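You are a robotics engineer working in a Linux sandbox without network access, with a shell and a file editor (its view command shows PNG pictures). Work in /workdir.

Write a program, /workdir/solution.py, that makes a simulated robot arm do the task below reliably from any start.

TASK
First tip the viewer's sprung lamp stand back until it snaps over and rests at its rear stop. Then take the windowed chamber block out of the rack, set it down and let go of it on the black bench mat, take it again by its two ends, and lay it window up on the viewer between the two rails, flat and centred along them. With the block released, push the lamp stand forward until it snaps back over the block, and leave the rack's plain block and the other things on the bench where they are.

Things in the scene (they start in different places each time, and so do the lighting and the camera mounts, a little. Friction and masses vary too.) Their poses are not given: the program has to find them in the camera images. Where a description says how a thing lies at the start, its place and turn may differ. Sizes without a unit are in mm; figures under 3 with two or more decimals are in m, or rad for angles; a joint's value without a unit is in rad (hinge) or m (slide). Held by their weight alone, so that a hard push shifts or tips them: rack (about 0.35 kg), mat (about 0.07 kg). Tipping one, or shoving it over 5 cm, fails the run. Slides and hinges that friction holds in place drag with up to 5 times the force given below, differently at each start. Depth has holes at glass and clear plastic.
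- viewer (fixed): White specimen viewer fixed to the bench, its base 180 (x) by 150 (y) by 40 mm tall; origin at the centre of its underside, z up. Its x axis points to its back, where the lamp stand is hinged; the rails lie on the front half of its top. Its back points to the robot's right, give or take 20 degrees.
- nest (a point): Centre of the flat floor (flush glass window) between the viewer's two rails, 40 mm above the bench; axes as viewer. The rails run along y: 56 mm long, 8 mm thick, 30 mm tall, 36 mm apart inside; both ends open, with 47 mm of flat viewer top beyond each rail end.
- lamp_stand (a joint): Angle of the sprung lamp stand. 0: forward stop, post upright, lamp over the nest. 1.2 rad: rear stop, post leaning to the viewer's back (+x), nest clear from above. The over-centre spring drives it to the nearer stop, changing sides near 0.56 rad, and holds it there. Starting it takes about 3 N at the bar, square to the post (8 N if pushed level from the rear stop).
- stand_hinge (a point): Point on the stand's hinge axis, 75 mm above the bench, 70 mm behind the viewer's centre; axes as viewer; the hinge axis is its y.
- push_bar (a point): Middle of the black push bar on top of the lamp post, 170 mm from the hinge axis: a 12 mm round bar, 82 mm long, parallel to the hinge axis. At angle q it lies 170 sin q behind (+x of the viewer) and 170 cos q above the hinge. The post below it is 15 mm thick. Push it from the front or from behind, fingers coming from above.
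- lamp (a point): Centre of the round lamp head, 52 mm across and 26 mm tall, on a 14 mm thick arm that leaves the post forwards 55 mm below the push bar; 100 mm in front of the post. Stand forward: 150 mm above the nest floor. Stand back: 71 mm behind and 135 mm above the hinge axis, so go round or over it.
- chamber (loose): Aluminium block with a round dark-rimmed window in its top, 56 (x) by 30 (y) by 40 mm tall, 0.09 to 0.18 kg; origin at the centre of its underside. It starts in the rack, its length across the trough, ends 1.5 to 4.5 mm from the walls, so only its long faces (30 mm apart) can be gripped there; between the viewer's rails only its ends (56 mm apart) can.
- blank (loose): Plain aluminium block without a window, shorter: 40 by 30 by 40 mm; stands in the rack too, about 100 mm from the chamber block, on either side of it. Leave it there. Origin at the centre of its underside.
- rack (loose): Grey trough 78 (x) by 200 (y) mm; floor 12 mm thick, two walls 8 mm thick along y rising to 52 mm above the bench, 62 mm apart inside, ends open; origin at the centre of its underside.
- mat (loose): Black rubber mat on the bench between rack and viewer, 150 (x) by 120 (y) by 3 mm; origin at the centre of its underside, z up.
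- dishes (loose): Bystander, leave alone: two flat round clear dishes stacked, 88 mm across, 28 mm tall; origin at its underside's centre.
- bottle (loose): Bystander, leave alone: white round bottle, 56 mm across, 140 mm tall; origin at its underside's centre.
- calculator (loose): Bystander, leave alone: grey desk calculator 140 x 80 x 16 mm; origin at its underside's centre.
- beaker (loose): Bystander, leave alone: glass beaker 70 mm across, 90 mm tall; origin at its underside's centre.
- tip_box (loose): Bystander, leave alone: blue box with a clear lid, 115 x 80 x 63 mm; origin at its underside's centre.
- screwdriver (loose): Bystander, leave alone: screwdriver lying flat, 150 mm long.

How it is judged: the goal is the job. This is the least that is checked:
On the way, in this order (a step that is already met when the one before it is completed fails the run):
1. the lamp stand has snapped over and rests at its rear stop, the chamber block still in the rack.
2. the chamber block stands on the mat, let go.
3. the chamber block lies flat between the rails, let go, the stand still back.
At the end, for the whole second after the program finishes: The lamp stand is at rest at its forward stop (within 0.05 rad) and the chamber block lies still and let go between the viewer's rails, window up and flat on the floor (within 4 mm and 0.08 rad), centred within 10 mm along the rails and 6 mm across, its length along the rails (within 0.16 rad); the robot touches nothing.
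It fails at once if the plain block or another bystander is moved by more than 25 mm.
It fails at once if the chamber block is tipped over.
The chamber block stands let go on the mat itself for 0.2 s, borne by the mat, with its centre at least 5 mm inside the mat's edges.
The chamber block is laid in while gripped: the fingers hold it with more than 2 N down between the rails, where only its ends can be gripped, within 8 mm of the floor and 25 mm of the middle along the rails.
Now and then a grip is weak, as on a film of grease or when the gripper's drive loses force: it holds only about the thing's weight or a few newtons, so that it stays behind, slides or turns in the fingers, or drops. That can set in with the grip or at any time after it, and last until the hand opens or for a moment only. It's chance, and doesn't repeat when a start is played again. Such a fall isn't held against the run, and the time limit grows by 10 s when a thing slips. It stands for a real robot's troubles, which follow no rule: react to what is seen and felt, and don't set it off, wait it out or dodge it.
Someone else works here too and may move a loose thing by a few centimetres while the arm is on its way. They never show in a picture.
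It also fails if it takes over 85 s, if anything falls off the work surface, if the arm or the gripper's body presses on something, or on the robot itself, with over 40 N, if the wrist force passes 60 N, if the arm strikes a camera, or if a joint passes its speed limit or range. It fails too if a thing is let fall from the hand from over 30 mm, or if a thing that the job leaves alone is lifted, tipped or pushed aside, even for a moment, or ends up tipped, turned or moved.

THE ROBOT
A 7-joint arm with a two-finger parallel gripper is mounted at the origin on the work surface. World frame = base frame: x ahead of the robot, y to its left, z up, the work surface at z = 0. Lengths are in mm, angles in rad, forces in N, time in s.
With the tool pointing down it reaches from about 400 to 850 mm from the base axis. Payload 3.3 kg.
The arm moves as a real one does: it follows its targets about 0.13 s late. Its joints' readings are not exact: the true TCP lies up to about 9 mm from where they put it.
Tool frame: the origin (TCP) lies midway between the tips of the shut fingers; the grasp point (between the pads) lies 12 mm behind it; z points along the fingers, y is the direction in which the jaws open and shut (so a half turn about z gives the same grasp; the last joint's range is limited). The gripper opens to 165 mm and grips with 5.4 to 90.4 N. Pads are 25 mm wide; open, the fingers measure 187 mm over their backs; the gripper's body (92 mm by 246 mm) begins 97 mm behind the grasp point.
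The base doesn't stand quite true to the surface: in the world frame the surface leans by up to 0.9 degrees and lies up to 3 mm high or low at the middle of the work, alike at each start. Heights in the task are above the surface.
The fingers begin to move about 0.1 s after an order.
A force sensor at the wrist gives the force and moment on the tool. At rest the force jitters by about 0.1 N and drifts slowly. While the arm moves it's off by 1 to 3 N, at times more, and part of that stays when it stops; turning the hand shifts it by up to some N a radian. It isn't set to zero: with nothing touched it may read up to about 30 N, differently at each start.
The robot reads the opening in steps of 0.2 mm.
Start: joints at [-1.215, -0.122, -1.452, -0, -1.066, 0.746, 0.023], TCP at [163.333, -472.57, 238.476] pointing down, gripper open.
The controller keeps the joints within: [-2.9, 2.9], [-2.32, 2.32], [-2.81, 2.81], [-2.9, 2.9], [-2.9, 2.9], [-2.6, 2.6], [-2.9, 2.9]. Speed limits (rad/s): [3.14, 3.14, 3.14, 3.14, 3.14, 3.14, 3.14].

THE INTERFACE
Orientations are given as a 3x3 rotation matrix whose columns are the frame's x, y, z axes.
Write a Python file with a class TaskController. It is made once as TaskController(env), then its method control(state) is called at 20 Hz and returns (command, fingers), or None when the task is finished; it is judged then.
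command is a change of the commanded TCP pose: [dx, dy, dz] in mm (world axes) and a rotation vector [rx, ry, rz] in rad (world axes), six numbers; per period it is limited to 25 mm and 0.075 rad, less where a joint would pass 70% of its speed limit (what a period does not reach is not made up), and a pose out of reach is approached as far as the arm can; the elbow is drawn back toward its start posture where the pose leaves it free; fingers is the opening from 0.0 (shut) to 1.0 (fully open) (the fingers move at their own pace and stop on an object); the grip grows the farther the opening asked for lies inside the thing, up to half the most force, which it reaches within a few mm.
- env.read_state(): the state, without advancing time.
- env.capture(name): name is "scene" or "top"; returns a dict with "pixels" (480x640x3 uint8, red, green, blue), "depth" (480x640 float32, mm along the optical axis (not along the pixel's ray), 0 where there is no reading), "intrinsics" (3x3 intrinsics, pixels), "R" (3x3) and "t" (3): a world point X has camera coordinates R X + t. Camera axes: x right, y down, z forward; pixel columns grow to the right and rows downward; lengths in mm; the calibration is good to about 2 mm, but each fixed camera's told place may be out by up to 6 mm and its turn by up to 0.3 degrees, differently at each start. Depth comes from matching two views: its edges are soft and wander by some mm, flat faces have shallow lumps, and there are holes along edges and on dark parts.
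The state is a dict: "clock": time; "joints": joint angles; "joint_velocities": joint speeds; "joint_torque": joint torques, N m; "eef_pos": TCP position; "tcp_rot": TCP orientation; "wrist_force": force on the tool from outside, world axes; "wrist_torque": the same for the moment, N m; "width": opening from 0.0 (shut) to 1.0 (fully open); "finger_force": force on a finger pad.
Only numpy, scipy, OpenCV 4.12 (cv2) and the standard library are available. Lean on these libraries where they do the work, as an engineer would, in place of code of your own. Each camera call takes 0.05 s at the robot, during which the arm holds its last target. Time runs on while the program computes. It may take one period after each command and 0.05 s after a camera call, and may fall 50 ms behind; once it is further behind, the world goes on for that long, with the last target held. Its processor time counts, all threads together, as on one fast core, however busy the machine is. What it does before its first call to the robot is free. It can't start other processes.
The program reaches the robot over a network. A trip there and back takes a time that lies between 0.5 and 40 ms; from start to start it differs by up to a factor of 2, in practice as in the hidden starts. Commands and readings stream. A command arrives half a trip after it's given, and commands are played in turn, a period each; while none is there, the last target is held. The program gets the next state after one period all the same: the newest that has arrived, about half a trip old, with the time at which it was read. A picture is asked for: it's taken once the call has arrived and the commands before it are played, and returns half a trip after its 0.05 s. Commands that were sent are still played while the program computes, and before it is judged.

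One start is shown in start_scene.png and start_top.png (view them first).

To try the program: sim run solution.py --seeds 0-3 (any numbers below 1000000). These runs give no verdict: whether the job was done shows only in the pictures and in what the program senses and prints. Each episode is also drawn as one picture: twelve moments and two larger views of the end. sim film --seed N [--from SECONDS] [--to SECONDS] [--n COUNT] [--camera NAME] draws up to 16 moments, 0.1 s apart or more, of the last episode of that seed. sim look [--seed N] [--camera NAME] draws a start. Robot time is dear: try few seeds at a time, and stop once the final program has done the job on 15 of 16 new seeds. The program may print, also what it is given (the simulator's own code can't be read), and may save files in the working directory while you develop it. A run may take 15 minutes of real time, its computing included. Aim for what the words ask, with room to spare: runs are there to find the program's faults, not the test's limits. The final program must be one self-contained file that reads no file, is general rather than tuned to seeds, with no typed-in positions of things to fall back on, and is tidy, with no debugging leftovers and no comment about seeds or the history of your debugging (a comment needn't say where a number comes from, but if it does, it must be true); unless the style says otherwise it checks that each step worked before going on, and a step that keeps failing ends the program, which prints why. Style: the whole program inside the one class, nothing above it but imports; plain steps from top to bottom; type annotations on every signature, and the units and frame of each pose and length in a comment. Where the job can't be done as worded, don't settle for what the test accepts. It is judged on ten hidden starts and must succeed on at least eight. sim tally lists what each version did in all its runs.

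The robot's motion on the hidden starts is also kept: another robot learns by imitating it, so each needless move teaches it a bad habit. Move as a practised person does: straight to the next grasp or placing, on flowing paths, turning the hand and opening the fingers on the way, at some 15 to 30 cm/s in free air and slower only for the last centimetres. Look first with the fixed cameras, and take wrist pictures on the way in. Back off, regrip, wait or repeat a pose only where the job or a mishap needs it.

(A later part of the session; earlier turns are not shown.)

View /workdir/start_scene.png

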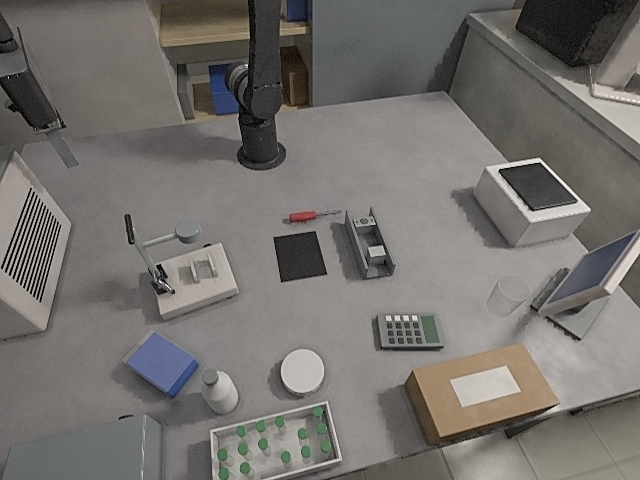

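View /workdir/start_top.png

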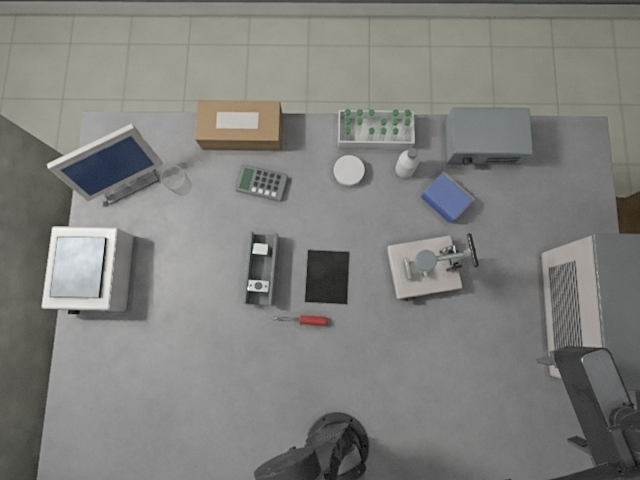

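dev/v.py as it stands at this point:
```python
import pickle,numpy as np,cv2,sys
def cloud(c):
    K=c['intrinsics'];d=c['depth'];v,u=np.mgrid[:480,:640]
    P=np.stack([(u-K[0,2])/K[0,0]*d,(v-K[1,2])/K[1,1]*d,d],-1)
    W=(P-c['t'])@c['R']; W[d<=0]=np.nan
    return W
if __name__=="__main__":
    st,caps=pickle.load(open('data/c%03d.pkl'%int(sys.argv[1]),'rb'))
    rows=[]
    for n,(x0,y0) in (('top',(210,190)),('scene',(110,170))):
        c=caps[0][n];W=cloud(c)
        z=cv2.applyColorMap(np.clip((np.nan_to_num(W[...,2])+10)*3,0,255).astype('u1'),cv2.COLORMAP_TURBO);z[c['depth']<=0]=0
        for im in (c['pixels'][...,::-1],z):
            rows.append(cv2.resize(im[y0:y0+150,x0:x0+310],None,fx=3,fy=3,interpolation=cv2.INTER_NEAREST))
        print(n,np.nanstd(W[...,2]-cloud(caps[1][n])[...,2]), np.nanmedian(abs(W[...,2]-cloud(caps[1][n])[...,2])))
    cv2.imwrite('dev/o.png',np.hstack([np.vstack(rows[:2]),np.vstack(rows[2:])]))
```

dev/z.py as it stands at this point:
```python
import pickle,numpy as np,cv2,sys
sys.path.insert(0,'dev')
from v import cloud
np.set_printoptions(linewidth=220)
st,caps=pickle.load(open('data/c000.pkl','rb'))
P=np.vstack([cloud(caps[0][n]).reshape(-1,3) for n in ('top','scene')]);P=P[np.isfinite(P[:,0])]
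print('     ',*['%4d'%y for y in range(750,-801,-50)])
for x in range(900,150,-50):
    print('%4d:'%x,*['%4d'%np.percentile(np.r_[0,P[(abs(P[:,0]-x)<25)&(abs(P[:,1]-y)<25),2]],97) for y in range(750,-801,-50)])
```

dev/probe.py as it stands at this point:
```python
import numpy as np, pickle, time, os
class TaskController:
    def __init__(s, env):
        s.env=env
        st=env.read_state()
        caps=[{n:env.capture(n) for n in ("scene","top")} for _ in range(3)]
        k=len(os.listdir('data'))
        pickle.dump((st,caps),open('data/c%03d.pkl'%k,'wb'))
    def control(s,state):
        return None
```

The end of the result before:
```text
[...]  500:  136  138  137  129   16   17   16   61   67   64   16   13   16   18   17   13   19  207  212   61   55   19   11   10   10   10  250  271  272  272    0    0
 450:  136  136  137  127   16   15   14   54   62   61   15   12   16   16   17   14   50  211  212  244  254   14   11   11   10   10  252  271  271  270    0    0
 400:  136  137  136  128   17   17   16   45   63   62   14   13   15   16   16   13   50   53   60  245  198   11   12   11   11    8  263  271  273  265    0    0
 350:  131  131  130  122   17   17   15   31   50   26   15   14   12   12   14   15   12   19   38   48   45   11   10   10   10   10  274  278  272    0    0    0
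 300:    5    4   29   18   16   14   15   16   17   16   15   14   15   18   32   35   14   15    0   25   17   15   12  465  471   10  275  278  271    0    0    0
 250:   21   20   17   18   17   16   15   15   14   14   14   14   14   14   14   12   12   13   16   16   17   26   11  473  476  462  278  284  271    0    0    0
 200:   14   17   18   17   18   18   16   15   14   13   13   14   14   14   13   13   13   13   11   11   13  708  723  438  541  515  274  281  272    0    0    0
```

```bash
cd /workdir; cat > dev/z.py <<'E'
import pickle,numpy as np,cv2,sys
sys.path.insert(0,'dev')
from v import cloud
im=np.full((800,1800,3),255,'u1')
for k in range(8):
    st,caps=pickle.load(open('data/c%03d.pkl'%k,'rb'))
    P=np.vstack([cloud(caps[0][n]).reshape(-1,3) for n in ('top','scene')]);P=P[np.isfinite(P[:,0])]
    P=P[(P[:,0]>370)&(P[:,0]<520)&(P[:,1]<-450)]
    print(k,[round(np.percentile(P[abs(P[:,2]-z)<8,1],97)) for z in (30,60,100,150,200,230,255)])
log,caps=pickle.load(open('data/exp.pkl','rb'))
for j,(idx,ax) in enumerate([((2,3,4,5,6,7,8),0),((2,3,4,5,6),1)]):
  for i in idx:
    st,cs=caps[i]
    P=cloud(cs['scene']).reshape(-1,3);P=P[np.isfinite(P[:,0])]
    Q=(P-st['eef_pos']-[0,0,8])@st['tcp_rot'];Q=Q[(abs(Q[:,0])<110)&(abs(Q[:,1])<140)&(Q[:,2]<0)&(Q[:,2]>-250)]
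    for q in Q: cv2.circle(im,(int(400+900*j+3*q[ax]),int(780+3*q[2])),1,[(255,0,0),(0,160,0),(0,0,255)][(i>3)+(i>6)],-1)
  for x in range(-120,121,20): cv2.line(im,(400+900*j+3*x,0),(400+900*j+3*x,800),(200,200,200) if x else (0,0,0))
for z in range(0,260,20): cv2.line(im,(0,780-3*z),(1800,780-3*z),(200,200,200))
cv2.imwrite('dev/o.png',im)
E
python3 dev/z.py
```

View /workdir/dev/o.png

```text
0 [-567, -564, -564, -564, -566, -566, -567]
1 [-565, -566, -563, -564, -566, -566, -566]
2 [-567, -566, -565, -566, -566, -566, -566]
3 [-557, -556, -557, -558, -560, -561, -562]
4 [-568, -568, -566, -568, -569, -569, -568]
5 [-563, -565, -565, -566, -565, -565, -565]
6 [-565, -565, -565, -565, -565, -566, -568]
7 [-567, -566, -567, -569, -569, -567, -567]
```

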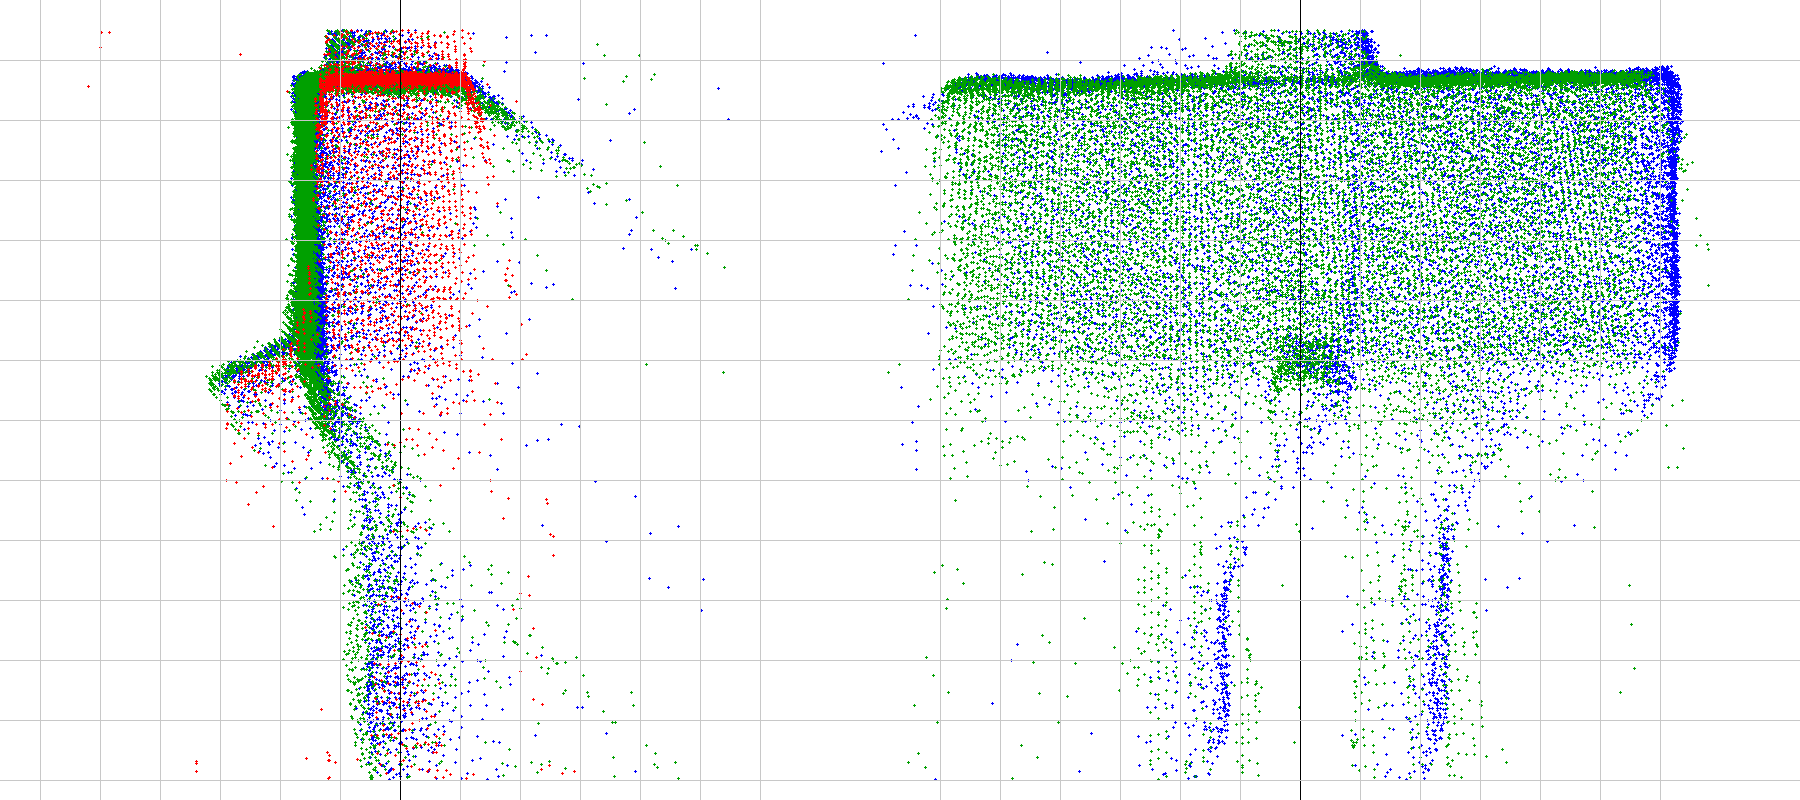

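```bash
cd /workdir; cat > solution.py <<'E'
from collections import deque
from typing import Any, Callable, Generator, Iterable, Optional, Sequence

import cv2
import numpy as np
from scipy import interpolate, ndimage, optimize
from scipy.spatial.transform import Rotation


class TaskController:
    """Tips the lamp stand back, takes the chamber block from the rack by way of the mat
    to the viewer's rails, and pushes the stand forward again.

    Units are mm, rad, N and s. The bench frame is the world frame levelled so that the
    bench is z = 0. Two kinds of pose are given in it:
      seen pose  [x, y, yaw]     a thing's centre and x axis, as the cameras see them;
      hand pose  [x, y, z, yaw]  the TCP, pointing down, and the direction of the jaws,
                                 as the arm's own readings put them.
    The two differ by some mm (self.offset). The rails leave only 3 mm a side, so the
    block is carried by the distance that one camera sees between it and the nest.
    """

    Command = tuple[np.ndarray, float]
    Steps = Generator[Command, None, Any]  # yields one command per period
    View = dict[str, np.ndarray]           # one picture, see _look

    # The things, mm. Heights are above the bench; x is along the viewer's x axis.
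    LENGTH, WIDTH, HEIGHT = 56.0, 30.0, 40.0   # chamber block
    MAT_Z, RACK_Z, NEST_Z = 3.0, 12.0, 40.0    # floors that the block stands on
    WALL_Z, RAIL_Z = 52.0, 70.0                # tops of the rack's walls and of the rails
    NEST_X, HINGE_X, HINGE_Z, POST = -30.0, 70.0, 75.0, 170.0
    FRONT_STOP, REAR_STOP = 0.0, 1.2           # angles of the stand, rad
    # The hand, mm.
    FULL_OPENING = 165.0
    STRADDLE = 66.0     # opening that meets the push bar and lets the lamp head through
    BAR_GAP = 18.5      # TCP to the bar's axis when a finger's edge touches the bar
    TIP_Z = 16.0        # fingertips above the underside of the gripped block
    # Motion.
    PERIOD = 0.05                                # s
    FAST, NEAR, SLOW = 260.0, 110.0, 35.0        # mm/s
    TURN_RATE = 1.35                             # rad/s
    TOUCH, JAM = 5.0, 25.0                       # N
    TRIES = 3
    # Middle of the arm's reach on the bench, bench frame, mm.
    MIDDLE = np.array([580.0, 40.0])

    def __init__(self, env: Any) -> None:
        self.env = env
        self.state: dict[str, Any] = {}
        self.mounts: dict[str, dict[str, np.ndarray]] = {}
        self.opening = self.FULL_OPENING       # asked of the fingers, mm
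        self.held: Optional[float] = None      # size of the block between the pads, mm
        self.steps = self._job()

    def control(self, state: dict[str, Any]) -> Optional[Command]:
        self.state = state
        try:
            return next(self.steps, None)
        except RuntimeError as reason:
            print(f"Stopped: {reason}")
            return None

    # ------------------------------------------------------------------ the job

    def _job(self) -> Steps:
        self._survey()
        self._start_motion()
        yield from self._tip_stand_back()
        yield from self._move_block()
        yield from self._push_stand_forward()
        print("Done.")

    def _survey(self) -> None:
        """Finds the viewer, the mat and the block with both cameras."""
        scene, top = self._look("scene"), self._look("top")
        viewers = [self._find_viewer(view) for view in (scene, top)]
        mats = [self._find_mat(view) for view in (scene, top)]
        if any(pose is None for pose in viewers + mats):
            raise RuntimeError("the viewer or the mat is not to be seen.")

        # Seen poses are the scene camera's; the top camera is shifted to agree on the mat.
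        shift = mats[0][:2] - mats[1][:2]
        self.mounts["top"]["project"][:, 3] -= top["project"][:, :2] @ shift
        self.offset = -shift / 2                # hand x, y less seen x, y, mm; a first guess
        self.mat = mats[0]                      # seen pose
        self.viewer = (viewers[0] + viewers[1] + [*shift, 0.0]) / 2  # seen pose
        self.nest = self.viewer + [*self._turn(self.viewer[2]) @ [self.NEST_X, 0.0], np.pi / 2]

        # The rack lies beyond the mat, seen from the viewer.
        beyond = self.mat[:2] - self.viewer[:2]
        centre = self.mat[:2] + 220.0 * beyond / np.linalg.norm(beyond)
        yaws = np.pi / 2 + np.radians(np.arange(-30, 31, 10))
        self.floor = self.RACK_Z                # height of the block's underside, mm
        self.block = self._find_block([scene, top], self.floor, centre, 260.0, yaws)  # seen pose
        if self.block is None:
            raise RuntimeError("the chamber block is not to be seen in the rack.")

    def _tip_stand_back(self) -> Steps:
        """Pushes the bar back along its arc; checks the stand on the way to the rack."""
        yaw = self._jaw_yaw(self.viewer[2] + np.pi / 2, self.viewer[:2], 0.0)
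        for _ in range(self.TRIES):
            self.opening = self.STRADDLE
            here, start = self.aim[:3], self._at_viewer(34.0, 232.0)
            over = [*(0.7 * here[:2] + 0.3 * start[:2]), 320.0]
            yield from self._glide([over, self._at_viewer(10.0, 345.0), start], self.FAST, yaw)
            # Going well past the snap keeps the fingers ahead of the swinging lamp head.
            arc = [self._at_bar(angle, -self.BAR_GAP, 18.0) for angle in np.linspace(0.0, 0.95, 9)]
            yield from self._follow(arc[:2], 80.0, stop=self._jammed)
            yield from self._follow(arc[2:], 190.0, stop=self._jammed)
            yield from self._follow([self._at_viewer(200.0, 215.0)], self.FAST)

            hover = self._at_thing(self.block, self.floor + self.HEIGHT + 45.0)
            yield from self._glide(
                [self._at_viewer(200.0, 345.0), [*hover[:2], 300.0], hover], self.FAST,
                self._jaw_yaw(self.block[2] + np.pi / 2, hover[:2], self.aim[3]))
            if self._stand_rests_at(self.REAR_STOP, self._look("scene")):
                return
            print("The stand has not snapped back.")
        raise RuntimeError("the lamp stand does not stay at its rear stop.")

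    def _move_block(self) -> Steps:
        """Rack to mat, mat to nest. After a mishap it goes on from where the block is found."""
        rested = False
        for _ in range(2 + 2 * self.TRIES):
            if rested and self._has_room(self.block[2], self.LENGTH):
                if (yield from self._take(self.LENGTH)) and (yield from self._lay_in_nest()):
                    return
            elif (yield from self._take(self.WIDTH)) and (yield from self._set_on_mat()):
                rested = True
                continue
            yield from self._find_block_again()
        raise RuntimeError("the chamber block could not be brought between the rails.")

    def _take(self, size: float) -> Steps:
        """Grips the block across `size` (mm): by its long faces or by its ends."""
        by_ends = size == self.LENGTH
        self.opening = size + 38.0
        top = self.floor + self.HEIGHT
        # Of the two ways to take the ends, this one keeps the hand's bracket to the
        # viewer's front, so that the hand needs little room behind the stand.
        wanted = self.nest[2] + np.pi if by_ends else self.aim[3]
        for _ in range(self.TRIES):
            yaw = self._jaw_yaw(self.block[2] + (0.0 if by_ends else np.pi / 2), self.block[:2], wanted)
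            yield from self._follow([self._at_thing(self.block, top + 14.0)], self.NEAR, yaw)
            if not self._block_has_moved():
                break
            print("The block has been moved.")
            yield from self._follow([self._at_thing(self.block, top + 25.0)], self.NEAR)
        self._tare()
        if (yield from self._follow([self._at_thing(self.block, self.floor + self.TIP_Z)], 70.0,
                                    stop=self._touching, settle=True)):
            print("The fingers have met something on the way down.")
            return False

        self.opening = size - 12.0
        yield from self._wait(1.2, lambda: self.state["finger_force"] > 20.0 or self._width() < size - 5.0)
        yield from self._wait(0.1)
        if abs(self._width() - size) > 4.0 or self.state["finger_force"] < 10.0:
            print(f"Poor grip: {self._width():.0f} mm, {self.state['finger_force']:.0f} N.")
            return False
        self.held = size
        self.grasp = self._hand()               # hand pose at which the block was gripped
        return True

    def _set_on_mat(self) -> Steps:
        """Carries the block to the mat, turned to lie as it will between the rails."""
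        depth = self.grasp[2] - self.floor      # TCP above the block's underside, mm
        clear = max(self.WALL_Z, self.floor) + depth + 14.0
        yaw = self._jaw_yaw(self.nest[2] + np.pi / 2, self.mat[:2], np.pi / 2)
        hover = self._at_thing(self.mat, self.MAT_Z + depth + 35.0)
        self._tare()
        yield from self._follow([[*self.aim[:2], clear]], 130.0, stop=self._lost)
        yield from self._glide([[*self.aim[:2], clear + 35.0], [*hover[:2], clear + 40.0], hover],
                               self.FAST, yaw, self._lost)
        if self._lost():
            return False
        seen = self._find_mat(self._look("scene"), self.mat)
        if seen is not None and np.linalg.norm(seen[:2] - self.mat[:2]) > 10.0:
            print("The mat has been moved.")
            self.mat = seen
            yield from self._follow([self._at_thing(self.mat, hover[2])], self.NEAR)
        landed = yield from self._lower(self.aim[:2], self.MAT_Z + depth, 18.0)
        if self._lost() or not landed:
            return False
        placed = self._hand()
        yield from self._let_go(self.LENGTH + 38.0)

        # Rise and start the quarter turn; the camera sees the block under the hand.
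        yield from self._follow([[*self.aim[:2], self.aim[2] + 62.0]], 150.0)
        yield from self._follow([self.aim[:3]], self.NEAR, yaw + 0.4)
        expected = placed[:2] - self.offset
        block = self._find_block([self._look("scene")], self.MAT_Z, expected, 100.0, [yaw - np.pi / 2])
        if block is None:
            print("The block is not seen on the mat.")
            return False
        self._learn_offset(placed, block)
        self.block, self.floor = np.array([*block[:2], yaw - np.pi / 2]), self.MAT_Z
        return True

    def _learn_offset(self, placed: np.ndarray, block: np.ndarray) -> None:
        """Improves self.offset from the hand pose `placed` and the block's seen pose there.

        The pads centred the block across its width. Along its length it sat off centre by
        the error of the offset at the grasp, so the offset is on both sides of the equation.
        """
        before, after = (self._turn(hand[3])[:, 1] for hand in (self.grasp, placed))
        carry = np.outer(after, before)
        if abs(before @ after) > 0.7:           # hardly turned: only the width tells
            across = self._turn(placed[3])[:, 0]
            offset = self.offset + across * (across @ (placed[:2] - block[:2] - self.offset))
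        else:
            offset = np.linalg.solve(np.eye(2) - carry,
                                     placed[:2] - block[:2] + carry @ (self.block[:2] - self.grasp[:2]))
        if np.linalg.norm(offset - self.offset) < 20.0:  # more means the block was moved
            self.offset = offset

    def _lay_in_nest(self) -> Steps:
        """Carries the block over the rails, lowers it to the floor and lets go."""
        depth = self.grasp[2] - self.floor      # TCP above the block's underside, mm
        yaw = self._jaw_yaw(self.nest[2], self.nest[:2], self.aim[3])
        # The block is centred between the pads, but sits off centre along their width.
        sideways = self._turn(self.grasp[3])[:, 1] @ (self.block[:2] + self.offset - self.grasp[:2])
        across = self._turn(yaw)[:, 1]
        goal = self.nest[:2] + self.offset - sideways * across   # hand x, y
        on_rails = self.RAIL_Z + depth
        self._tare()
        yield from self._follow([[*self.aim[:2], max(self.floor + depth + 32.0, on_rails - 25.0)]],
                                150.0, stop=self._lost)
        yield from self._glide([[*self.aim[:2], on_rails + 45.0], [*goal, on_rails + 60.0],
                                [*goal, on_rails + 18.0]], self.FAST, yaw, self._lost)
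        side = 0.0
        for shift in (0.0, 3.5, -3.5, 7.0, -7.0):
            if self._lost():
                return False
            spot = goal + side * shift * across
            if shift:
                yield from self._follow([[*self.aim[:2], self.aim[2] + 5.0], [*spot, self.aim[2] + 5.0]], self.SLOW)
            self._tare()
            if not (yield from self._follow([[*spot, on_rails - 6.0]], 45.0, stop=self._touching)):
                yield from self._lower(spot, self.NEST_Z + depth, 8.0)
            if self._lost():
                return False
            if self._hand()[2] < on_rails - 8.0:
                break
            print("The block has met a rail.")
            side = side or -np.sign(self._contact_point() @ across)
        else:
            yield from self._follow([[*self.aim[:2], on_rails + 15.0]], self.NEAR)
            return False
        yield from self._let_go(self.STRADDLE + 4.0)

        # Over the lamp head to the back of the bar; the nest is in view from there.
        yield from self._follow([[*self.aim[:2], self.aim[2] + 35.0]], 150.0)
        yield from self._glide([self._at_viewer(self.NEST_X, 345.0), self._at_viewer(262.0, 365.0),
                                self._at_viewer(258.0, 170.0)], self.FAST)
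        block = self._find_block([self._look("scene")], self.NEST_Z, self.nest[:2], 70.0, [self.nest[2]])
        if block is not None:
            along, off = (block[:2] - self.nest[:2]) @ self._turn(self.nest[2])
            if abs(along) < 7.0 and abs(off) < 5.0:
                return True
        print("The block does not lie centred between the rails.")
        yield from self._glide([self._at_viewer(262.0, 365.0), self._at_viewer(self.NEST_X, 345.0),
                                self._at_viewer(self.NEST_X, 170.0)], self.FAST)
        return False

    def _push_stand_forward(self) -> Steps:
        """Pushes the bar up and forward until the spring takes over."""
        for _ in range(self.TRIES):
            # The fingers climb more steeply than the bar, so that friction helps to lift it.
            start = self._at_bar(self.REAR_STOP, self.BAR_GAP + 9.0, 48.0)
            arc = [self._at_bar(angle, self.BAR_GAP, depth)
                   for angle, depth in ((1.1, 30.0), (1.0, 26.0), (0.85, 23.0), (0.7, 21.0), (0.55, 20.0), (0.4, 20.0))]
            yield from self._follow([start], 180.0)
            self._tare()
            yield from self._follow(arc[:1], 90.0, stop=self._jammed)
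            yield from self._follow(arc[1:], 160.0, stop=self._jammed)
            yield from self._follow([self.aim[:3] + [0.0, 0.0, 50.0]], 160.0, settle=True)
            if self._stand_rests_at(self.FRONT_STOP, self._look("scene")):
                return
            print("The stand has not snapped forward.")
            yield from self._glide([self.aim[:3] + [0.0, 0.0, 60.0], self._at_viewer(262.0, 330.0),
                                    self._at_viewer(258.0, 170.0)], self.FAST)
        raise RuntimeError("the lamp stand does not stay at its forward stop.")

    def _find_block_again(self) -> Steps:
        raise RuntimeError("todo")
        yield

    def _has_room(self, yaw: float, size: float) -> bool:
        return True

    def _block_has_moved(self) -> bool:
        """A last look before the fingers go down; a hidden block is taken to be in place."""
        if self.floor != self.RACK_Z:
            return False
        yaws = self.block[2] + np.radians([-20, -10, 0, 10, 20])
        for name in ("scene", "top"):
            seen = self._find_block([self._look(name)], self.floor, self.block[:2], 100.0, yaws)
            if seen is not None:
                moved = np.linalg.norm(seen[:2] - self.block[:2]) > 5.0 or abs(seen[2] - self.block[2]) > 0.07
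                if moved:
                    self.block = seen
                return moved
        return False

    def _lower(self, spot: np.ndarray, height: float, margin: float) -> Steps:
        """Lowers the hand over `spot` (hand x, y) until the block bears, which is expected at
        TCP `height`; the last `margin` mm are slow. Returns whether it has touched."""
        self._tare()
        return ((yield from self._follow([[*spot, height + margin]], 80.0, stop=self._touching))
                or (yield from self._follow([[*spot, height - 8.0]], self.SLOW, stop=self._touching, settle=True)))

    def _let_go(self, opening: float) -> Steps:
        """Opens the fingers to `opening` (mm) and waits until they are off the block."""
        size, self.held, self.opening = self.held, None, opening
        yield from self._wait(1.0, lambda: self._width() > size + 3.0)

    # ------------------------------------------------------------------ places

    @staticmethod
    def _turn(yaw: float) -> np.ndarray:
        return np.array([[np.cos(yaw), -np.sin(yaw)], [np.sin(yaw), np.cos(yaw)]])

    def _at_thing(self, pose: np.ndarray, z: float) -> np.ndarray:
        """Hand x, y, z over a seen pose."""
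        return np.array([*(pose[:2] + self.offset), z])

    def _at_viewer(self, x: float, z: float) -> np.ndarray:
        """Hand x, y, z for the point (x, 0, z) of the viewer's frame."""
        return self._at_thing(self.viewer[:2] + self._turn(self.viewer[2]) @ [x, 0.0], z)

    def _at_bar(self, angle: float, behind: float, below: float) -> np.ndarray:
        """Hand x, y, z so many mm behind and below the push bar with the stand at `angle`."""
        return self._at_viewer(self.HINGE_X + self.POST * np.sin(angle) + behind,
                               self.HINGE_Z + self.POST * np.cos(angle) - below)

    @staticmethod
    def _jaw_yaw(direction: float, place: np.ndarray, wanted: float) -> float:
        """Hand yaw along `direction`, nearest to `wanted`, that the last joint reaches at `place`."""
        neutral = np.arctan2(place[1], place[0]) + np.pi / 2
        yaws = direction + np.pi * np.arange(-3, 4)
        yaws = yaws[abs(yaws - neutral) < 2.78]
        return float(yaws[np.argmin(abs(yaws - wanted))])

    # ------------------------------------------------------------------ touch

    def _hand(self) -> np.ndarray:
        """The hand pose that the arm reads."""
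        jaws = self.level.T @ self.state["tcp_rot"][:, 1]
        turned = np.arctan2(jaws[1], jaws[0]) - self.aim[3]
        return np.array([*self.level.T @ (self.state["eef_pos"] - self.origin),
                         self.aim[3] + (turned + np.pi) % (2 * np.pi) - np.pi])

    def _width(self) -> float:
        """Opening of the fingers, mm."""
        return self.state["width"] * self.FULL_OPENING

    def _tare(self) -> None:
        self.zero = np.median(self.loads, axis=0)

    def _load(self) -> np.ndarray:
        """Wrist force (N) and moment (N m) since the last tare, world axes."""
        return np.r_[self.state["wrist_force"], self.state["wrist_torque"]] - self.zero

    def _lost(self) -> bool:
        """The fingers have shut on where the block was."""
        return self.held is not None and self._width() < self.held - 5.0

    def _touching(self) -> bool:
        return self._load()[2] > self.TOUCH or self._lost()

    def _jammed(self) -> bool:
        return np.linalg.norm(self._load()[:3]) > self.JAM

    def _contact_point(self) -> np.ndarray:
        """Where the block was pushed up at the last stop: x, y from the hand's axis, mm."""
        force, moment = self.contact[:3], 1000.0 * self.contact[3:]
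        lever = 290.0                           # wrist sensor to the block's underside, mm
        return np.array([-moment[1] - lever * force[0], moment[0] - lever * force[1]]) / force[2]

    # ------------------------------------------------------------------ motion

    def _start_motion(self) -> None:
        """Takes the resting arm's pose as the first commanded pose."""
        self.state = self.env.read_state()
        self.level = (self.mounts["scene"]["level"] + self.mounts["top"]["level"]) / 2  # bench to world
        self.origin = (self.mounts["scene"]["origin"] + self.mounts["top"]["origin"]) / 2
        self.sent = self.state["eef_pos"].copy(), self.state["tcp_rot"].copy()  # world frame
        self.aim = np.zeros(4)                  # hand pose that the path has got to
        self.aim = self._hand()
        self.recent = deque([self.aim] * 6, maxlen=6)  # their mean is sent, which rounds corners
        self.loads = deque([np.r_[self.state["wrist_force"], self.state["wrist_torque"]]], maxlen=5)
        self._tare()

    def _command(self) -> Command:
        """One period's command toward self.aim."""
        self.recent.append(self.aim)
        self.loads.append(self._load() + self.zero)
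        *point, yaw = np.mean(self.recent, axis=0)
        position = self.level @ point + self.origin
        rotation = self.level @ Rotation.from_euler("xz", [np.pi, yaw + np.pi / 2]).as_matrix()
        change = np.r_[position - self.sent[0], Rotation.from_matrix(rotation @ self.sent[1].T).as_rotvec()]
        self.sent = position, rotation
        return change, self.opening / self.FULL_OPENING

    def _wait(self, seconds: float, until: Callable[[], bool] = lambda: False) -> Steps:
        for _ in range(round(seconds / self.PERIOD)):
            if until():
                return
            yield self._command()

    def _follow(self, points: Iterable[Sequence[float]], speed: float, yaw: Optional[float] = None,
                stop: Callable[[], bool] = lambda: False, settle: bool = False) -> Steps:
        """Moves through `points` (hand x, y, z) at `speed` (mm/s), turning to `yaw` on the way.
        With `settle` it lets the arm arrive. Returns True if `stop` has halted it."""
        path = np.vstack([self.aim[:3], *points])
        run = np.r_[0.0, np.cumsum(np.linalg.norm(np.diff(path, axis=0), axis=1))]
        first = self.aim[3]
        turn = 0.0 if yaw is None else yaw - first
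        count = int(np.ceil(max(run[-1] / speed, abs(turn) / self.TURN_RATE) / self.PERIOD))
        for share in [*np.arange(1, count + 1) / max(count, 1), *[1.0] * (7 if settle else 0)]:
            if stop():
                self.contact = self._load()
                self.aim = self._hand()
                self.aim[3] = np.mean(self.recent, axis=0)[3]
                self.recent.extend([self.aim] * len(self.recent))
                return True
            self.aim = np.array([*(np.interp(share * run[-1], run, axis) for axis in path.T), first + share * turn])
            yield self._command()
        return False

    def _glide(self, controls: Sequence[Sequence[float]], speed: float, yaw: Optional[float] = None,
               stop: Callable[[], bool] = lambda: False) -> Steps:
        """Like _follow, on the Bezier curve with these control points (hand x, y, z)."""
        curve = interpolate.BPoly(np.vstack([self.aim[:3], *controls])[:, None], [0.0, 1.0])
        return (yield from self._follow(curve(np.linspace(0.0, 1.0, 40)), speed, yaw, stop))

    # ------------------------------------------------------------------ sight

    def _look(self, name: str) -> View:
        """A picture: grey levels, each pixel's height above the bench (mm, NaN if unknown),
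        and the camera's projection matrix and place in the bench frame."""
        shot = self.env.capture(name)
        if name not in self.mounts:
            self.mounts[name] = self._level_camera(shot)
        mount = self.mounts[name]
        height = np.where(shot["depth"] > 0, shot["depth"] * mount["rise"] + mount["eye"][2], np.nan)
        return {"grey": cv2.cvtColor(shot["pixels"], cv2.COLOR_RGB2GRAY).astype(np.float32),
                "height": height.astype(np.float32), "project": mount["project"], "eye": mount["eye"]}

    def _level_camera(self, shot: dict[str, np.ndarray]) -> dict[str, np.ndarray]:
        """Fits the bench's plane in a picture and expresses the camera in the bench frame."""
        rows, columns = np.indices(shot["depth"].shape)
        rays = np.dstack([columns, rows, np.ones_like(rows)]) @ np.linalg.inv(shot["intrinsics"]).T
        cloud = ((rays[::3, ::3] * shot["depth"][::3, ::3, None]).reshape(-1, 3) - shot["t"]) @ shot["R"]
        cloud = cloud[(abs(cloud - [*self.MIDDLE, 0.0]) < [300.0, 500.0, 30.0]).all(axis=1)]
        terms = np.c_[cloud[:, :2] - self.MIDDLE, np.ones(len(cloud))]
        plane = np.array([0.0, 0.0, np.median(cloud[:, 2])])
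        for band in (12.0, 8.0, 6.0, 6.0):
            near = abs(cloud[:, 2] - terms @ plane) < band
            plane = np.linalg.lstsq(terms[near], cloud[near, 2], rcond=None)[0]
        level = Rotation.from_rotvec([plane[1], -plane[0], 0.0]).as_matrix()
        origin = np.array([*self.MIDDLE, plane[2]]) - level @ [*self.MIDDLE, 0.0]
        rotation, shift = shot["R"] @ level, shot["R"] @ origin + shot["t"]
        return {"level": level, "origin": origin, "rise": rays @ rotation[:, 2], "eye": -rotation.T @ shift,
                "project": shot["intrinsics"] @ np.c_[rotation, shift]}

    @staticmethod
    def _grid(half: Sequence[float], step: float) -> list[np.ndarray]:
        """x and y (mm) of a patch's cells about its centre."""
        return np.meshgrid(*(step * np.arange(-int(h / step), int(h / step) + 1) for h in half), indexing="ij")

    def _patch(self, view: View, layer: str, pose: np.ndarray, z: float, half: Sequence[float],
               step: float) -> np.ndarray:
        """A layer of the picture redrawn on the level plane at height `z`, on the cells of
        _grid about the seen pose: rows along its x axis, columns along its y axis."""
        reach = np.array([int(h / step) for h in half])
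        axes = step * self._turn(pose[2])
        cells = np.vstack([np.c_[axes[:, ::-1], pose[:2] - axes @ reach], [0.0, 0.0, z], [0.0, 0.0, 1.0]])
        blend = cv2.INTER_LINEAR if layer == "grey" else cv2.INTER_NEAREST
        return cv2.warpPerspective(view[layer], view["project"] @ cells, tuple(2 * reach[::-1] + 1),
                                   flags=blend | cv2.WARP_INVERSE_MAP, borderMode=cv2.BORDER_REPLICATE)

    def _match(self, draw: Callable[[np.ndarray], np.ndarray], template: np.ndarray, centre: np.ndarray,
               yaws: Iterable[float], step: float) -> tuple[float, np.ndarray]:
        """Best correlation, and its seen pose, of a template in patches drawn about `centre`."""
        found = []
        for yaw in yaws:
            scores = cv2.matchTemplate(draw(np.array([*centre, yaw])).astype(np.float32),
                                       template.astype(np.float32), cv2.TM_CCOEFF_NORMED)
            _, best, _, cell = cv2.minMaxLoc(scores)
            place = step * (cell[::-1] - (np.array(scores.shape) - 1) / 2)
            found.append((best, np.array([*(centre + self._turn(yaw) @ place), yaw])))
        return max(found, key=lambda match: match[0])

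    def _fit_outline(self, view: View, pose: np.ndarray, z: float, half: Sequence[float], bright: bool,
                     reaches: Iterable[float], bare_only: bool = False) -> tuple[np.ndarray, float]:
        """Refines the seen pose of a level rectangle at height `z` on its edges, which are sought
        within each of `reaches` (mm) in turn. With `bare_only` it skips edges below which the
        camera sees a side face. Also returns the share of the outline that fits."""
        points, normals = [], []
        for normal in np.array([[1.0, 0.0], [-1.0, 0.0], [0.0, 1.0], [0.0, -1.0]]):
            out, along = abs(normal) @ half, abs(normal[::-1]) @ half - 5.0
            if not bare_only or (view["eye"][:2] - pose[:2]) @ self._turn(pose[2]) @ normal < out + 15.0:
                for place in np.arange(-along, along + 1.0, 2.0):
                    points.append(out * normal + place * normal[::-1])
                    normals.append(normal)
        points, normals = np.array(points), np.array(normals)
        terms = np.c_[normals, (points[:, 0] * normals[:, 1] - points[:, 1] * normals[:, 0]) / 100.0]
        for reach in reaches:
            offsets = np.arange(-reach - 3.0, reach + 3.1, 0.25)
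            probes = pose[:2] + (points[:, None] + normals[:, None] * offsets[:, None]) @ self._turn(pose[2]).T
            pixels = probes @ view["project"][:, :2].T + view["project"][:, 2:] @ [z, 1.0]
            profiles = cv2.remap(view["grey"], (pixels[..., :2] / pixels[..., 2:]).astype(np.float32), None,
                                 cv2.INTER_CUBIC)
            slopes = ndimage.gaussian_filter1d(-profiles if bright else profiles, 4, order=1)[:, 12:-12]
            edges = offsets[12:-12][slopes.argmax(axis=1)]
            good = (slopes.max(axis=1) > 0.6) & (abs(edges) < reach)
            if good.sum() < 20:
                return pose, 0.0
            fit = optimize.least_squares(lambda x: terms[good] @ x - edges[good], np.zeros(3),
                                         lambda x: terms[good], loss="soft_l1", f_scale=0.7)
            pose = pose + [*self._turn(pose[2]) @ fit.x[:2], fit.x[2] / 100.0]
        return pose, np.sum(abs(fit.fun) < 1.5) / len(points)

    def _find_viewer(self, view: View) -> Optional[np.ndarray]:
        """Seen pose of the viewer, from its flat top."""
        def draw(pose: np.ndarray) -> np.ndarray:
            height = self._patch(view, "height", pose, self.NEST_Z, (500.0, 320.0), 5.0)
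            return (abs(height - self.NEST_Z) < 10.0) + 0.7 * ~(height < self.NEST_Z + 10.0)

        x, y = self._grid((110.0, 95.0), 5.0)
        yaws = -np.pi / 2 + np.radians(np.arange(-24, 25, 4))
        score, pose = self._match(draw, (abs(x) < 90.0) & (abs(y) < 75.0), self.MIDDLE, yaws, 5.0)
        pose, _ = self._fit_outline(view, pose, self.NEST_Z, (90.0, 75.0), True, (9.0, 4.0), bare_only=True)
        pose, share = self._fit_outline(view, pose, self.NEST_Z, (90.0, 75.0), True, (2.5, 2.0))
        return pose if score > 0.6 and share > 0.35 else None

    def _find_mat(self, view: View, last: Optional[np.ndarray] = None) -> Optional[np.ndarray]:
        """Seen pose of the mat: a dark rectangle on the bench, near its `last` pose if given."""
        def draw(pose: np.ndarray) -> np.ndarray:
            grey = self._patch(view, "grey", pose, self.MAT_Z, half, 5.0)
            above = self._patch(view, "height", pose, self.MAT_Z, half, 5.0) > 15.0
            bench = np.percentile(grey[~above], 70)
            return np.where(above, 0.75 * bench, np.minimum(grey, bench))

        centre, yaw, half = (self.MIDDLE, 0.0, (320.0, 380.0)) if last is None else (last[:2], last[2], (160.0, 145.0))
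        x, y = self._grid((90.0, 75.0), 5.0)
        score, pose = self._match(draw, (abs(x) > 75.0) | (abs(y) > 60.0), centre,
                                  yaw + np.radians(np.arange(-24, 25, 6)), 5.0)
        pose, share = self._fit_outline(view, pose, self.MAT_Z, (75.0, 60.0), False, (9.0, 4.0, 2.5))
        return pose if score > 0.5 and share > 0.4 else None

    def _block_top(self, step: float) -> np.ndarray:
        """Template of the block's top: a light face with the dark window and two screws."""
        def inside(distance: np.ndarray) -> np.ndarray:
            return 0.5 - 0.5 * np.tanh(distance / 1.4)

        x, y = self._grid((30.0, 18.0), step)
        face = inside(abs(x) - self.LENGTH / 2) * inside(abs(y) - self.WIDTH / 2)
        window = 0.9 * inside(np.hypot(x, y) - 10.0) - 0.15 * inside(np.hypot(x, y) - 7.0)
        return (face - window - 0.6 * inside(np.hypot(abs(x) - 20.5, y) - 2.2)).astype(np.float32)

    def _find_block(self, views: Sequence[View], floor: float, centre: np.ndarray, reach: float,
                    yaws: Sequence[float]) -> Optional[np.ndarray]:
        """Seen pose of the block, window up on a floor at height `floor`, within `reach` (mm) of
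        `centre`: the mean over the views that show it."""
        z, poses = floor + self.HEIGHT, []
        for view in views:
            score, pose = self._match(lambda at: self._patch(view, "grey", at, z, (reach, reach), 2.0),
                                      self._block_top(2.0), centre, yaws, 2.0)
            height = self._patch(view, "height", pose, z, (22.0, 10.0), 2.0)
            if score < 0.6 or np.mean(abs(height - z) < 8.0) < 0.6:
                continue
            try:
                _, warp = cv2.findTransformECC(
                    self._block_top(1.0), self._patch(view, "grey", pose, z, (40.0, 28.0), 1.0),
                    np.float32([[1, 0, 10], [0, 1, 10]]), cv2.MOTION_EUCLIDEAN,
                    (cv2.TERM_CRITERIA_COUNT | cv2.TERM_CRITERIA_EPS, 30, 1e-4), None, 3)
            except cv2.error:
                continue
            place = (warp @ [18.0, 30.0, 1.0])[::-1] - [40.0, 28.0]
            poses.append(pose + [*self._turn(pose[2]) @ place, -np.arctan2(warp[1, 0], warp[0, 0])])
        return np.mean(poses, axis=0) if poses else None

    def _stand_rests_at(self, stop: float, view: View) -> bool:
        """Whether the lamp head's top is seen where it is with the stand at this stop."""
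        post, arm = np.array([np.sin(stop), np.cos(stop)]), np.array([-np.cos(stop), np.sin(stop)])
        x, z = np.array([self.HINGE_X, self.HINGE_Z]) + 115.0 * post + 100.0 * arm
        centre = self.viewer + [*self._turn(self.viewer[2]) @ [x, 0.0], 0.0]
        height = self._patch(view, "height", centre, z, (14.0, 14.0), 2.0)
        return np.mean(abs(height - z - 12.0) < 22.0) > 0.5
E
cat > dev/mk.py <<'E'
import sys
src=open('solution.py').read().replace('class TaskController:','class Base:')
src+='''
import pickle,os,time
class Env:
    def __init__(s,e,o): s.e=e;s.o=o
    def read_state(s): return s.e.read_state()
    def capture(s,n):
        c=s.e.capture(n); s.o.caps.append((s.o.state['clock'],n,c)); return c
class TaskController(Base):
    def __init__(s,env):
        s.caps=[];s.log=[];s.ev=[];super().__init__(Env(env,s));np.set_printoptions(precision=1,suppress=True)
        s.fn='runs/r%03d.pkl'%len(os.listdir('runs'));open(s.fn,'wb').close();print(s.fn);s.n=0
    def say(s,*a): print('%.2f'%s.state['clock'],*a)
    def control(s,st):
        t=time.process_time();r=super().control(st);t=time.process_time()-t
        g=s.steps;names=[]
        while g is not None and getattr(g,'gi_frame',None): names.append(g.gi_code.co_name+':%d'%g.gi_frame.f_lineno);g=g.gi_yieldfrom
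        if hasattr(s,'aim'): s.log.append(dict(st=st,hand=s._hand(),cmd=np.mean(s.recent,0),where=names,cpu=t,open=s.opening))
        s.n+=1
        if r is None or s.n%20==0:
            with open(s.fn,'ab') as f: pickle.dump((s.log,s.caps,{k:getattr(s,k,None) for k in ('viewer','nest','offset','mat','block')}),f)
            s.log=[];s.caps=[]
        return r
    def d(s,p): return None if p is None else np.array([p[0],p[1],np.degrees(p[2])])
    def _survey(s):
        super()._survey();s.say('viewer',s.d(s.viewer),'mat',s.d(s.mat),'block',s.d(s.block),'off',s.offset)
    def _find_block(s,v,fl,*a):
        r=super()._find_block(v,fl,*a);s.say('block',fl,s.d(r),'' if fl!=40 or r is None else ('nest err',(r[:2]-s.nest[:2])@s._turn(s.nest[2])));return r
    def _find_mat(s,v,last=None):
        r=super()._find_mat(v,last)
        if last is not None: s.say('mat',s.d(r))
        return r
    def _learn_offset(s,*a):
        super()._learn_offset(*a);s.say('offset',s.offset)
'''
for f in sys.argv[1:]: src+=open(f).read()
open('dev/run.py','w').write(src)
E
cat > dev/off.py <<'E'
import pickle,numpy as np,sys,time
sys.path.insert(0,'.')
from solution import TaskController as T
np.set_printoptions(precision=1,suppress=True)
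d=lambda p:None if p is None else np.array([p[0],p[1],np.degrees(p[2])])
for k in range(8):
    st,caps=pickle.load(open('data/c%03d.pkl'%k,'rb'))
    for i in range(2):
        class E:
            def capture(s,n): return caps[i][n]
        c=T(E());t=time.process_time();c._survey();t=time.process_time()-t
        vs=[c._look(n) for n in ('scene','top')]
        a,b=[c._find_viewer(v) for v in vs]
        print(k,d(c.viewer),d(a-b),d(c.block),c.offset,round(t,2),[(c._stand_rests_at(0,v),c._stand_rests_at(1.2,v)) for v in vs][0])
E
mkdir -p runs; OMP_NUM_THREADS=1 python3 dev/off.py
```

```text
0 [ 456.3 -157.1 -106.6] [1.6 1.9 0.3] [511.8 344.   95. ] [2.8 1.1] 0.14 (np.True_, np.False_)
0 [ 456.4 -156.9 -106.7] [1.7 2.3 0.3] [511.9 344.   95. ] [2.7 1.1] 0.11 (np.True_, np.False_)
1 [ 556.9 -147.5 -104.1] [ 0.2 -1.4 -0.2] [632.  325.3  76.8] [ 4.2 -2.1] 0.1 (np.True_, np.False_)
1 [ 556.9 -147.5 -104.1] [ 0.2 -1.6 -0.1] [632.1 325.4  76.8] [ 4.2 -2.1] 0.11 (np.True_, np.False_)
2 [ 495.6 -231.2  -87.2] [ 1.7 -1.   0.2] [553.4 227.1  80. ] [-1.2 -2. ] 0.1 (np.True_, np.False_)
2 [ 495.6 -231.2  -87.2] [ 1.7 -0.8  0.2] [553.5 227.   80. ] [-1.3 -2. ] 0.11 (np.True_, np.False_)
3 [611.8 -40.6 -74.5] [ 2.3 -1.1 -0. ] [545.9 364.6  87.4] [-4.6  5.1] 0.11 (np.True_, np.False_)
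3 [611.9 -40.6 -74.5] [ 2.1 -1.   0. ] [546.  364.5  87.3] [-4.7  5.1] 0.11 (np.True_, np.False_)
4 [ 533.3  -65.4 -104.4] [4.3 0.8 0.7] [455.1 382.2  80.3] [ 0.1 -0.8] 0.11 (np.True_, np.False_)
4 [ 533.2  -65.6 -104.5] [4.2 0.8 0.8] [455.1 382.2  80.3] [ 0.1 -0.7] 0.11 (np.True_, np.False_)
5 [440.3  19.8 -97.4] [ 2.5 -0.6  0.3] [440.4 421.2  76. ] [-1.6  1.7] 0.11 (np.True_, np.False_)
Traceback (most recent call last):
  File "/workdir/dev/off.py", line 14, in <module>
    print(k,d(c.viewer),d(a-b),d(c.block),c.offset,round(t,2),[(c._stand_rests_at(0,v),c._stand_rests_at(1.2,v)) for v in vs][0])
                          ~^~
TypeError: unsupported operand type(s) for -: 'float' and 'NoneType'
```

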